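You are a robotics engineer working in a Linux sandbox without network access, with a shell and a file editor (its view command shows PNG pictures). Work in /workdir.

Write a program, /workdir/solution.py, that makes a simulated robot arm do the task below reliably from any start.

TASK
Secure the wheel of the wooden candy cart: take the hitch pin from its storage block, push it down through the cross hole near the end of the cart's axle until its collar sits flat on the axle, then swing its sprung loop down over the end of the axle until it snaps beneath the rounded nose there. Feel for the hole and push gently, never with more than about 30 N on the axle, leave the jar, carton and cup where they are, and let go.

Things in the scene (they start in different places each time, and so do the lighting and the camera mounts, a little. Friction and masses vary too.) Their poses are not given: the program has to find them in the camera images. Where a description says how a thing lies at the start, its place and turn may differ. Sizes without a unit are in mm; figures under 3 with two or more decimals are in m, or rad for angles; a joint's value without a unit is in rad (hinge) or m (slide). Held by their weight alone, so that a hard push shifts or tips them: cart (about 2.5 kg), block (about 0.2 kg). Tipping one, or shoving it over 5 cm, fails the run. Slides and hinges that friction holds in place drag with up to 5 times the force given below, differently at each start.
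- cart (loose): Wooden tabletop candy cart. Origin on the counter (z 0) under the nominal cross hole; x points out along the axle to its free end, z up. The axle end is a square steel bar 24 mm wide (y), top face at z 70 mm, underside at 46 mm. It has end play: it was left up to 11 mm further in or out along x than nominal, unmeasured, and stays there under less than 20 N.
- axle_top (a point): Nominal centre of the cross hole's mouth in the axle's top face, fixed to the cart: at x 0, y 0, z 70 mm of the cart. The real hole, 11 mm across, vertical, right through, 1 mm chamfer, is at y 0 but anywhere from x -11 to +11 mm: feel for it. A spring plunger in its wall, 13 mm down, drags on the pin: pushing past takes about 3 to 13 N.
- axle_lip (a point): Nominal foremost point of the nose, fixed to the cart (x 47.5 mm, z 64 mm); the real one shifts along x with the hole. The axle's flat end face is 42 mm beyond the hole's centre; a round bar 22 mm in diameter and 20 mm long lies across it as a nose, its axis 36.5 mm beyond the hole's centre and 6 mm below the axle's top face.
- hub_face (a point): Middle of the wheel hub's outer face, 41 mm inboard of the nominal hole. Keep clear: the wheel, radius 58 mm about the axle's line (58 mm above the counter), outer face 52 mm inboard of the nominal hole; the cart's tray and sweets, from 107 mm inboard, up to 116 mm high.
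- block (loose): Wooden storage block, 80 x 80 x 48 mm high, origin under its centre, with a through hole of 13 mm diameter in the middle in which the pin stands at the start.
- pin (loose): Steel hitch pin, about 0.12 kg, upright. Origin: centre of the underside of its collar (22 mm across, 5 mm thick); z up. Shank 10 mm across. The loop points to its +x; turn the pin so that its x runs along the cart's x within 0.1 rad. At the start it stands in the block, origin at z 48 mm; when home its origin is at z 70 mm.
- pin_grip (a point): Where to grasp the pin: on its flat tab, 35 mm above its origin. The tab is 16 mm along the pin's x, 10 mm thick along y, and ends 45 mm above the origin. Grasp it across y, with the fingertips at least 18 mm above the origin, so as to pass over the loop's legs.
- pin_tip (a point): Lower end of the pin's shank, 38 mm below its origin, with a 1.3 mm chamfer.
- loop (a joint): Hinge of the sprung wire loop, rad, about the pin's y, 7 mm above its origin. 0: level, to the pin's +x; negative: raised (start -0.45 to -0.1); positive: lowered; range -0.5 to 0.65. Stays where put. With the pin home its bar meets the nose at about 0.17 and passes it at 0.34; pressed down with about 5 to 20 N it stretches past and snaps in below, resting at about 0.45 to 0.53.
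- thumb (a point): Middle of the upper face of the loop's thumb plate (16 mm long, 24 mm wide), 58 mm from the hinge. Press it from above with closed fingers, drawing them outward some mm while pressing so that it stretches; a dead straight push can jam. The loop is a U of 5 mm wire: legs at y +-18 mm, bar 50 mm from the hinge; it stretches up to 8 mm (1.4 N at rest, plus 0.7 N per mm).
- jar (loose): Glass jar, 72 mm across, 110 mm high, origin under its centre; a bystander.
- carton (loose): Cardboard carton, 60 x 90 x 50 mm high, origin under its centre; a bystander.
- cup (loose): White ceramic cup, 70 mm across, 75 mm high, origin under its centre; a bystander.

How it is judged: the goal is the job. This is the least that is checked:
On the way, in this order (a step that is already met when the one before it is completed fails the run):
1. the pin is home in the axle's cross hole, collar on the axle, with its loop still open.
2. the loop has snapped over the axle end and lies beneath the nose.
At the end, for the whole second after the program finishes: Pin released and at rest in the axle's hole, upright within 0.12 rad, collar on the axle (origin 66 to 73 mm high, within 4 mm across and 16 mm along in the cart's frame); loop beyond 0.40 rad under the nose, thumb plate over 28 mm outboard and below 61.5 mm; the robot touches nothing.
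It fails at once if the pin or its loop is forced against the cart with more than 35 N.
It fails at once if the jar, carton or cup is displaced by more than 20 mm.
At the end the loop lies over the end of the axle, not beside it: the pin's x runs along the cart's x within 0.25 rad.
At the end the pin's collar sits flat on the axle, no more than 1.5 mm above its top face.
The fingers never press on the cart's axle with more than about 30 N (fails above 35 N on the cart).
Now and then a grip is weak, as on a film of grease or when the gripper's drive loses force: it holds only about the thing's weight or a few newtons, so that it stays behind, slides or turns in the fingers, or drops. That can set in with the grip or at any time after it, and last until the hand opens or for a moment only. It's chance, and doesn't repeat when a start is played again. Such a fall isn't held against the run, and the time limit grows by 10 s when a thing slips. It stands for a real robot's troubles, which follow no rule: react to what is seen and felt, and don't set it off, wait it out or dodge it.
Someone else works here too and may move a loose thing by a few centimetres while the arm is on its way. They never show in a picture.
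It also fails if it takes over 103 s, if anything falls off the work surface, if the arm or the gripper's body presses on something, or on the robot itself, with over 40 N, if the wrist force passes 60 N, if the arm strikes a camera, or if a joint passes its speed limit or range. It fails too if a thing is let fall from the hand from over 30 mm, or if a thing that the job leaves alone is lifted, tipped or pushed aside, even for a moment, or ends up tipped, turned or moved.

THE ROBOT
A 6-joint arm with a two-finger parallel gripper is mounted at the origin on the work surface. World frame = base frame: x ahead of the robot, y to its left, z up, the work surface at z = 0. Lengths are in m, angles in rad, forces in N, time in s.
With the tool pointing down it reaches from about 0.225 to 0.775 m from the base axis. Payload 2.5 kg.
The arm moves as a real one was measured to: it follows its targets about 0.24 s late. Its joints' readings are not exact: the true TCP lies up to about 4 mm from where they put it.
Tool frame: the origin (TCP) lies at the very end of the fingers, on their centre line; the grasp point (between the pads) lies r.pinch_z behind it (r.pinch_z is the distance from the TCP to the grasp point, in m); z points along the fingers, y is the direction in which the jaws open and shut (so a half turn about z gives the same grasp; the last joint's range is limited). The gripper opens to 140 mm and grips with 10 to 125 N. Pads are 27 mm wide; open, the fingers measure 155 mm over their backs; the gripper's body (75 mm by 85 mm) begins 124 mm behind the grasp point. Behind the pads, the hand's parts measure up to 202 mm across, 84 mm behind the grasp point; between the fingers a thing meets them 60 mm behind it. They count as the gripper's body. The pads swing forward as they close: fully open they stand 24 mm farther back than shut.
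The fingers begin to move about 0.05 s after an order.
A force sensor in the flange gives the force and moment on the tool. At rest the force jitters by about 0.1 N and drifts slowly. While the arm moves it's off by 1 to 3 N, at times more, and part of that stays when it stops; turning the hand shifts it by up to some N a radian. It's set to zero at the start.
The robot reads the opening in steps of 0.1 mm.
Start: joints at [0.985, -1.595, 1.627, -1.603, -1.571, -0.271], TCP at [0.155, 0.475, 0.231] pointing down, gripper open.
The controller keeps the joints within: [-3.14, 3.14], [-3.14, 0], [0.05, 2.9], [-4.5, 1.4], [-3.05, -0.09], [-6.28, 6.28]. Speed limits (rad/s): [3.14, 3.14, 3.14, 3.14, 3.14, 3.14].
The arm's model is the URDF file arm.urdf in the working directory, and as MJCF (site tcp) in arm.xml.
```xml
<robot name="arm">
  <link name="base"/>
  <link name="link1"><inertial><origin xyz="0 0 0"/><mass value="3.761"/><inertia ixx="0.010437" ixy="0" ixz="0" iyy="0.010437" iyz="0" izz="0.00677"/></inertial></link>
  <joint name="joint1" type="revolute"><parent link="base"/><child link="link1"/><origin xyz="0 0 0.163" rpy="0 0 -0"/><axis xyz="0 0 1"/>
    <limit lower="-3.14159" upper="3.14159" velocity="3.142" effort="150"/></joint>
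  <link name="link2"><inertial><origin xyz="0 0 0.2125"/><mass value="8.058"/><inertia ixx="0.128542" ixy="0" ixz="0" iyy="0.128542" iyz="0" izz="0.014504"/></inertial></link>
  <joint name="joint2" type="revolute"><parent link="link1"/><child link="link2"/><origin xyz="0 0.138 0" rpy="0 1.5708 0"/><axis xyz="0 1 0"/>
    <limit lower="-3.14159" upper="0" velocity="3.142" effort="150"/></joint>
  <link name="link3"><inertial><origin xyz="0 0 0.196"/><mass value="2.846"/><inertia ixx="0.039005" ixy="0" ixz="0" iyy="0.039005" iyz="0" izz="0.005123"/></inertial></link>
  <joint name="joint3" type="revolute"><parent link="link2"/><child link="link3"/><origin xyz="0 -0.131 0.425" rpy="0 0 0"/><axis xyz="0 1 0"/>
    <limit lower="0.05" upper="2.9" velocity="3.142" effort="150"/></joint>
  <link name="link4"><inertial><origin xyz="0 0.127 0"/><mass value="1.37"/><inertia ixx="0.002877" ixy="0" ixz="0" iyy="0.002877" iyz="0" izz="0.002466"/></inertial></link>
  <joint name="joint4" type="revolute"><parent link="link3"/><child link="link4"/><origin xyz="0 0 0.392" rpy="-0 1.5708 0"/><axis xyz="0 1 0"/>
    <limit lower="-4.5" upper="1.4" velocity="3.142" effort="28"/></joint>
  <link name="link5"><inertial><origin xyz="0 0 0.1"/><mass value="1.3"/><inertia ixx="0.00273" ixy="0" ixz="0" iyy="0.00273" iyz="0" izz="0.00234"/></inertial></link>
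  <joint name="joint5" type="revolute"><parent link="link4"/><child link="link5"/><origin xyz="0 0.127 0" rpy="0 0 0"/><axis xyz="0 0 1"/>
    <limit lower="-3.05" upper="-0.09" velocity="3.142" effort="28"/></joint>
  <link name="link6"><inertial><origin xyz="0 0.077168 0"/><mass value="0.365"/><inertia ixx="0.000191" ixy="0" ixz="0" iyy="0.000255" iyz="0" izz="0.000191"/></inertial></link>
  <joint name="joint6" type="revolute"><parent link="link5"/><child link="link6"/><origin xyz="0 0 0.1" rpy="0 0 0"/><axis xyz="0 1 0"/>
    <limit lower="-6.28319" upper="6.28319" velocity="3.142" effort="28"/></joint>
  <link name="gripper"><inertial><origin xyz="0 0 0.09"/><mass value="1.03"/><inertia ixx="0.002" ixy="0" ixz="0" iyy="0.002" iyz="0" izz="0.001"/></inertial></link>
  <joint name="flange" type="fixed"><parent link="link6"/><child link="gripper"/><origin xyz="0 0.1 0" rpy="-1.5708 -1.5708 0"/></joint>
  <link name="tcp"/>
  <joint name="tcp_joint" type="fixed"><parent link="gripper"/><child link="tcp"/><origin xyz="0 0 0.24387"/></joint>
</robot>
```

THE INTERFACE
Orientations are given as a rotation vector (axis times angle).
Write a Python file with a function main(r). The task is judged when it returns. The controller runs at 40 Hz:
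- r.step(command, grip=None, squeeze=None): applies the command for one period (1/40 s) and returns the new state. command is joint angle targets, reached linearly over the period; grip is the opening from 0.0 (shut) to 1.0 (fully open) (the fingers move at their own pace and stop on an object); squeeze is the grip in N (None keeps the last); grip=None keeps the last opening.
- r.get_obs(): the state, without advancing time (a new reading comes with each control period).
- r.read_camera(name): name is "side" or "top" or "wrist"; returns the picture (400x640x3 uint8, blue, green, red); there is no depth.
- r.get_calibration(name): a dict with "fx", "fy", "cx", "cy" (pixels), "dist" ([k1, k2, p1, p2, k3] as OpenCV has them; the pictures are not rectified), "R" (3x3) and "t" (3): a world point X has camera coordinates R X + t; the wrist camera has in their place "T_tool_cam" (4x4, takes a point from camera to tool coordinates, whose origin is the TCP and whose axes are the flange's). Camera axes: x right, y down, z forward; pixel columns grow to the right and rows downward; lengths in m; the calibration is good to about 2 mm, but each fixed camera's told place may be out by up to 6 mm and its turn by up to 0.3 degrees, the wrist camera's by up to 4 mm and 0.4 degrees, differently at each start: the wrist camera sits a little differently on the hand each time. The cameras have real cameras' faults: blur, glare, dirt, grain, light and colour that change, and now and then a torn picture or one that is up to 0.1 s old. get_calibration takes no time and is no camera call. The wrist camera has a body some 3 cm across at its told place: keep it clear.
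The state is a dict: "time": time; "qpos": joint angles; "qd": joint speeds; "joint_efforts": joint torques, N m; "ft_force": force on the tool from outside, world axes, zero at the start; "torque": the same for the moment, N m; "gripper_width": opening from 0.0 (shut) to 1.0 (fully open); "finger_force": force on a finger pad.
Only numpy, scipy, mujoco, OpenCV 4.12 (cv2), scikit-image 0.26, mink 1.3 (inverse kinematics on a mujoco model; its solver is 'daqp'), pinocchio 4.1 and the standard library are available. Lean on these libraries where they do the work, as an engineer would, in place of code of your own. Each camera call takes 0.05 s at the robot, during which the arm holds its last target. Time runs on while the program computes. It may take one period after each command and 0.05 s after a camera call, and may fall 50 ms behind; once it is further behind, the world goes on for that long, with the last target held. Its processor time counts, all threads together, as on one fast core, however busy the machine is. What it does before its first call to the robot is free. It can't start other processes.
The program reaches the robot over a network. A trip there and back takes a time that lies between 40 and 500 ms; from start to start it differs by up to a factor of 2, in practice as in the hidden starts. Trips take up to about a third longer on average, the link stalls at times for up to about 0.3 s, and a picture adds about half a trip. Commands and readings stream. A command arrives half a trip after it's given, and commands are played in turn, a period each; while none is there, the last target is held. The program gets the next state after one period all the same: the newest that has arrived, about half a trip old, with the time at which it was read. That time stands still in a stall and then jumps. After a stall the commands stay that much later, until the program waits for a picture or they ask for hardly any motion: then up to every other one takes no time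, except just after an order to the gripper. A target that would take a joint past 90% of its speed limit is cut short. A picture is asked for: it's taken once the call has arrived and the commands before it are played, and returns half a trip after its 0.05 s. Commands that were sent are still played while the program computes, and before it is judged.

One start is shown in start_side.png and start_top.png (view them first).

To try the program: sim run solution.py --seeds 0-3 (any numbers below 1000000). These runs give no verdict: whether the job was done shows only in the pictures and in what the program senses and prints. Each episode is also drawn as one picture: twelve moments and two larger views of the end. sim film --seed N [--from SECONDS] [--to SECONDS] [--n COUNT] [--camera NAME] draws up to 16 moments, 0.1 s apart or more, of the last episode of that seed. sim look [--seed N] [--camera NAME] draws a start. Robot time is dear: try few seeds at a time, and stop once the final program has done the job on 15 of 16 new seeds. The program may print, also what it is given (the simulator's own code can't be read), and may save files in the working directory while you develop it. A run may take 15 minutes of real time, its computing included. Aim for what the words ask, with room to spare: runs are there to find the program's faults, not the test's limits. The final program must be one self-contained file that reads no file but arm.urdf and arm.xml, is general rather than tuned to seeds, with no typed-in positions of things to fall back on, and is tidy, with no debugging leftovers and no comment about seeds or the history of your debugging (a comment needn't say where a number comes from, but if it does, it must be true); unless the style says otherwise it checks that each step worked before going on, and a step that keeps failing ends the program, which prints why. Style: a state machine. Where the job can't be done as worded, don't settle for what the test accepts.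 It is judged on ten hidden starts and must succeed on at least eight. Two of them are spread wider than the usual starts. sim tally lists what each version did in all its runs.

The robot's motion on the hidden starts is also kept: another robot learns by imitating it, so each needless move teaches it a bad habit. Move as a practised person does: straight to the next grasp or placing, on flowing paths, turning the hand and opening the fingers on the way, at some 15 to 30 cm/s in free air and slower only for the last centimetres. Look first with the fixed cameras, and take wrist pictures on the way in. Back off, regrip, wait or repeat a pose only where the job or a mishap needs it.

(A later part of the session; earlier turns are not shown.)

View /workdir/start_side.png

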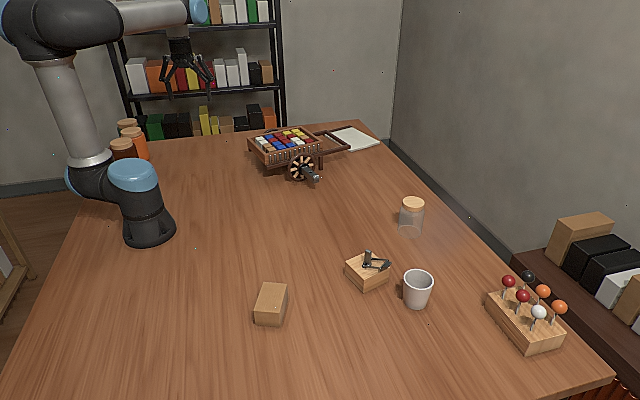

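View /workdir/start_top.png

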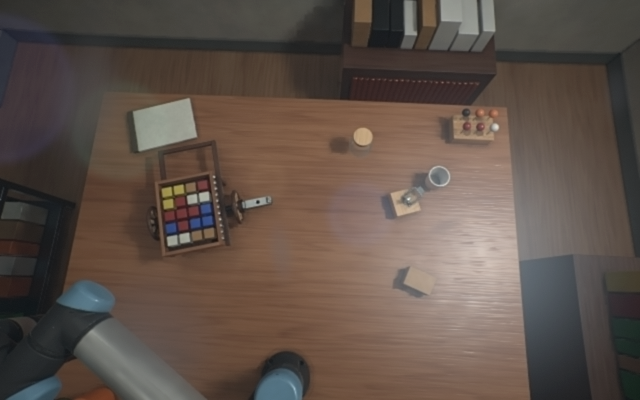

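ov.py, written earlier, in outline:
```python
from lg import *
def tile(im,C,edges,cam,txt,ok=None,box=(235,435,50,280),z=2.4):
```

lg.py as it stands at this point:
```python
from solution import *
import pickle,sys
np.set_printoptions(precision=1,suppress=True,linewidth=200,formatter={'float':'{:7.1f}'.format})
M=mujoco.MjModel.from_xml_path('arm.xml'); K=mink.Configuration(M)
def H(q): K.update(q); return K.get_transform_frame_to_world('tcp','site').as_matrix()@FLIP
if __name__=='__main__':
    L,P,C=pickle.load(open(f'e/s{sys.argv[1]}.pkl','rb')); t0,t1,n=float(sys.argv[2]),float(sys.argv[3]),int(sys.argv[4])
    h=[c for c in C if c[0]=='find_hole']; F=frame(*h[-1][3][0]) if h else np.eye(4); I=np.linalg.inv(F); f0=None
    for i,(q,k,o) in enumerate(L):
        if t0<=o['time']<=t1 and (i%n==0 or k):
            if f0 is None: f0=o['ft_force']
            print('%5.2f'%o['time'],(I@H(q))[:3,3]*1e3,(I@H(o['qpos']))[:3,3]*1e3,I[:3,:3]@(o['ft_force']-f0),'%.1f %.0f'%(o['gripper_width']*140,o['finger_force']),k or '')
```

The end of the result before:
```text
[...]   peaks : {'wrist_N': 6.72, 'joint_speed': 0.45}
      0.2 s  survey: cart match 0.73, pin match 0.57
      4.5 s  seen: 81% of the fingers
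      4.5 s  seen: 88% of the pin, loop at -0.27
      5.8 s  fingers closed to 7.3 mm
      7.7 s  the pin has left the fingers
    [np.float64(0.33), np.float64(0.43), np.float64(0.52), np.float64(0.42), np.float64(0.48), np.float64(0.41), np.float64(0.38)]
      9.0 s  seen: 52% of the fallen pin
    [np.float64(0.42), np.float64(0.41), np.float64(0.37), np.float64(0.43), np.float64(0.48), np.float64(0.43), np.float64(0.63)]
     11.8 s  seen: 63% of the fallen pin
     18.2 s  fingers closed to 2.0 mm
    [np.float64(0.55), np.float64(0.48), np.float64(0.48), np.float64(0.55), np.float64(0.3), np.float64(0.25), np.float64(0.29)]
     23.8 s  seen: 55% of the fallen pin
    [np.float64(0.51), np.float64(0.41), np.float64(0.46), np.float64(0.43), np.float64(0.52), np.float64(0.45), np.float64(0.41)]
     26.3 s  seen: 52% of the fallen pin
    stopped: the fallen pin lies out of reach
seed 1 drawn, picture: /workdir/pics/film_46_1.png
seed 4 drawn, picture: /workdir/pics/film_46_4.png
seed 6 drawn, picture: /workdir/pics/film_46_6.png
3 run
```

```bash
cd /workdir; cat > ovf.py <<'E'
from ov import *
def fall_tile(im,C,cam,T,loop,txt):
    u,v=C.project(T[:3,3],cam).round().astype(int); u=np.clip(u,80,560); v=np.clip(v,80,320)
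    E=[]
    for s in pin_solids(loop):
        w=apply(T,s); h=cv2.convexHull(np.float32(C.project(w,cam)),returnPoints=False).ravel(); E.append((np.stack([w[h],w[np.roll(h,-1)]],1),cam,(0,255,0)))
    return tile(im,C,E,None,txt,box=(u-80,u+80,v-80,v+80),z=3)
if __name__=='__main__':
  O=[];W=[]
  for s in sys.argv[1:]:
    L,P,calls=pickle.load(open(f'e/s{s}.pkl','rb'))
    for f,j,a,out,m in calls:
        if f=='find_fallen_pin':
            O.append(fall_tile(P[j][1],WristCamera(P[j][3]),a[0]@m,out[0],out[1],f's{s} {out[2]:.2f} up {out[0][2,:3].round(2)}')); W.append(cv2.resize(P[j][1],(480,300)))
  sheet([np.vstack(x) for x in zip(O[:8],W[:8])])
E
python ovf.py 1 4 6; python lg.py 1 22 35.5 12 | cut -c1-110
```

View /workdir/m.png

View /workdir/pics/film_46_1.png

```text
22.07 [  389.8  -198.5   112.8] [  390.4  -199.2   114.1] [    0.0     0.0     0.0] 7.0 52 
22.36 [  389.5  -198.1   112.7] [  390.3  -199.0   114.0] [    0.1    -0.2     1.0] 7.0 52 
22.67 [  389.3  -197.8   112.6] [  390.2  -198.7   113.9] [    0.8    -1.3    -0.2] 7.0 52 
22.97 [  389.2  -197.6   113.4] [  390.0  -198.4   113.9] [    1.3    -2.1    -1.0] 7.0 52 
23.26 [  389.2  -197.6   113.7] [  389.7  -198.0   114.0] [    2.9    -4.9    -7.9] 7.0 51 
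23.55 [  389.2  -197.6   113.8] [  389.5  -197.9   114.2] [    3.6    -6.0   -10.6] 7.0 51 
23.87 [  387.0  -196.4   113.8] [  389.4  -197.7   114.2] [    4.1    -6.9   -12.4] 7.0 50 
24.17 [  386.5  -199.0   113.8] [  387.7  -196.9   114.3] [    5.2    -6.2   -12.7] 7.0 51 
24.46 [  388.2  -200.9   113.8] [  387.4  -198.6   114.4] [    5.0    -1.3    -7.5] 7.0 51 
24.77 [  390.9  -201.1   113.8] [  388.8  -200.5   114.6] [    1.3     4.2    -0.2] 7.0 52 
25.06 [  393.0  -199.5   113.8] [  390.6  -201.4   114.3] [    1.7    -7.4   -12.1] 7.0 51 
25.37 [  393.8  -197.0   113.8] [  392.6  -200.2   114.2] [    0.4    -7.9   -11.6] 7.0 51 
25.66 [  393.0  -194.4   113.8] [  393.6  -197.9   114.2] [    2.0    -8.4   -12.7] 7.0 51 
25.95 [  391.0  -192.7   113.8] [  393.3  -195.4   114.3] [    3.7    -7.9   -12.6] 7.0 50 
26.26 [  388.4  -192.1   113.8] [  391.6  -193.3   114.3] [    4.6    -6.5   -12.7] 7.0 51 
26.57 [  385.8  -192.9   113.8] [  389.1  -192.3   114.0] [    4.9    -5.6   -14.3] 7.0 51 
26.80 [  383.9  -194.7   113.8] [  387.2  -192.6   114.1] [    5.8    -4.8   -13.1] 7.0 51 
27.16 [  382.9  -197.3   113.8] [  385.4  -193.8   114.3] [    7.4    -1.8   -10.6] 7.0 51 
27.46 [  383.1  -199.9   113.8] [  384.4  -195.7   114.5] [    6.4     1.4    -6.2] 7.0 52 
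27.75 [  384.4  -202.3   113.8] [  383.7  -198.3   114.5] [    2.1    -7.9   -14.7] 7.0 51 
28.06 [  386.5  -204.0   113.8] [  384.0  -201.3   114.4] [   -0.2    -0.2    -3.6] 7.0 52 
28.35 [  389.1  -204.8   113.8] [  385.6  -203.2   114.6] [   -2.9     3.4     2.6] 7.0 53 
28.64 [  391.8  -204.5   113.8] [  387.7  -204.6   114.8] [   -5.7     3.4     5.4] 7.0 55 
28.97 [  394.2  -203.3   113.8] [  390.1  -205.2   114.8] [   -8.9     2.3     5.9] 7.0 58 
29.27 [  396.0  -201.4   113.8] [  393.2  -204.3   114.4] [    2.7    -7.4   -11.6] 7.0 51 
29.56 [  397.1  -198.9   113.8] [  394.9  -203.0   114.3] [    0.9    -8.3   -11.2] 7.0 51 
29.87 [  397.3  -196.2   113.8] [  396.5  -200.7   114.3] [    1.2    -8.6   -11.4] 7.0 51 
30.17 [  396.6  -193.6   113.8] [  397.2  -198.1   114.3] [    2.0    -8.8   -12.3] 7.0 51 
30.47 [  395.1  -191.4   113.8] [  397.1  -195.4   114.3] [    3.6    -8.5   -12.7] 7.0 51 
30.75 [  392.9  -189.7   113.8] [  396.2  -193.1   114.3] [    3.7    -8.1   -12.8] 7.0 51 
31.07 [  390.4  -188.8   113.8] [  394.2  -190.8   114.1] [    3.7    -6.8   -13.6] 7.0 51 
31.36 [  390.5  -189.1   113.8] [  391.7  -189.2   113.6] [    3.0    -6.1   -16.3] 7.0 51 
31.67 [  392.7  -189.7   112.3] [  389.7  -188.7   113.6] [    2.7    -6.0   -16.7] 7.0 51 
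31.97 [  392.7  -189.7   111.9] [  392.0  -189.5   113.2] [    2.0    -5.0   -15.2] 7.0 51 
32.26 [  392.6  -189.6   111.2] [  392.8  -189.9   112.5] [   -0.7    -2.0    -5.8] 7.0 52 
32.57 [  392.3  -189.3   110.9] [  392.9  -190.0   112.2] [   -1.5    -0.3    -0.3] 7.0 53 
32.86 [  392.0  -188.9   110.8] [  392.8  -189.7   112.1] [   -1.0    -0.8     0.2] 7.0 53 
33.17 [  391.8  -188.7   109.1] [  391.9  -188.7   110.5] [    2.1    -5.2   -16.0] 7.0 51 
33.46 [  391.8  -188.7   108.0] [  391.7  -188.6   109.3] [    2.3    -5.5   -16.0] 7.0 51 
33.75 [  391.8  -188.7   103.4] [  391.7  -188.6   108.1] [    2.2    -5.4   -16.2] 7.0 51 
34.05 [  391.8  -188.7    95.0] [  391.7  -188.6   104.1] [    1.9    -5.7   -15.4] 7.0 51 
34.37 [  391.7  -188.7    86.9] [  392.0  -189.4    97.0] [   -3.1    -3.1     3.5] 7.0 53 
34.67 [  391.1  -188.3    91.5] [  392.6  -190.5    93.4] [   -6.4    -1.8    18.0] 7.0 55 
34.96 [  390.6  -188.2    91.0] [  391.8  -189.9    93.5] [   -1.2    -7.5     6.3] 7.0 53 
35.26 [  390.3  -188.3    90.9] [  391.6  -189.9    93.4] [   -0.6    -6.5     9.0] 7.0 54
```

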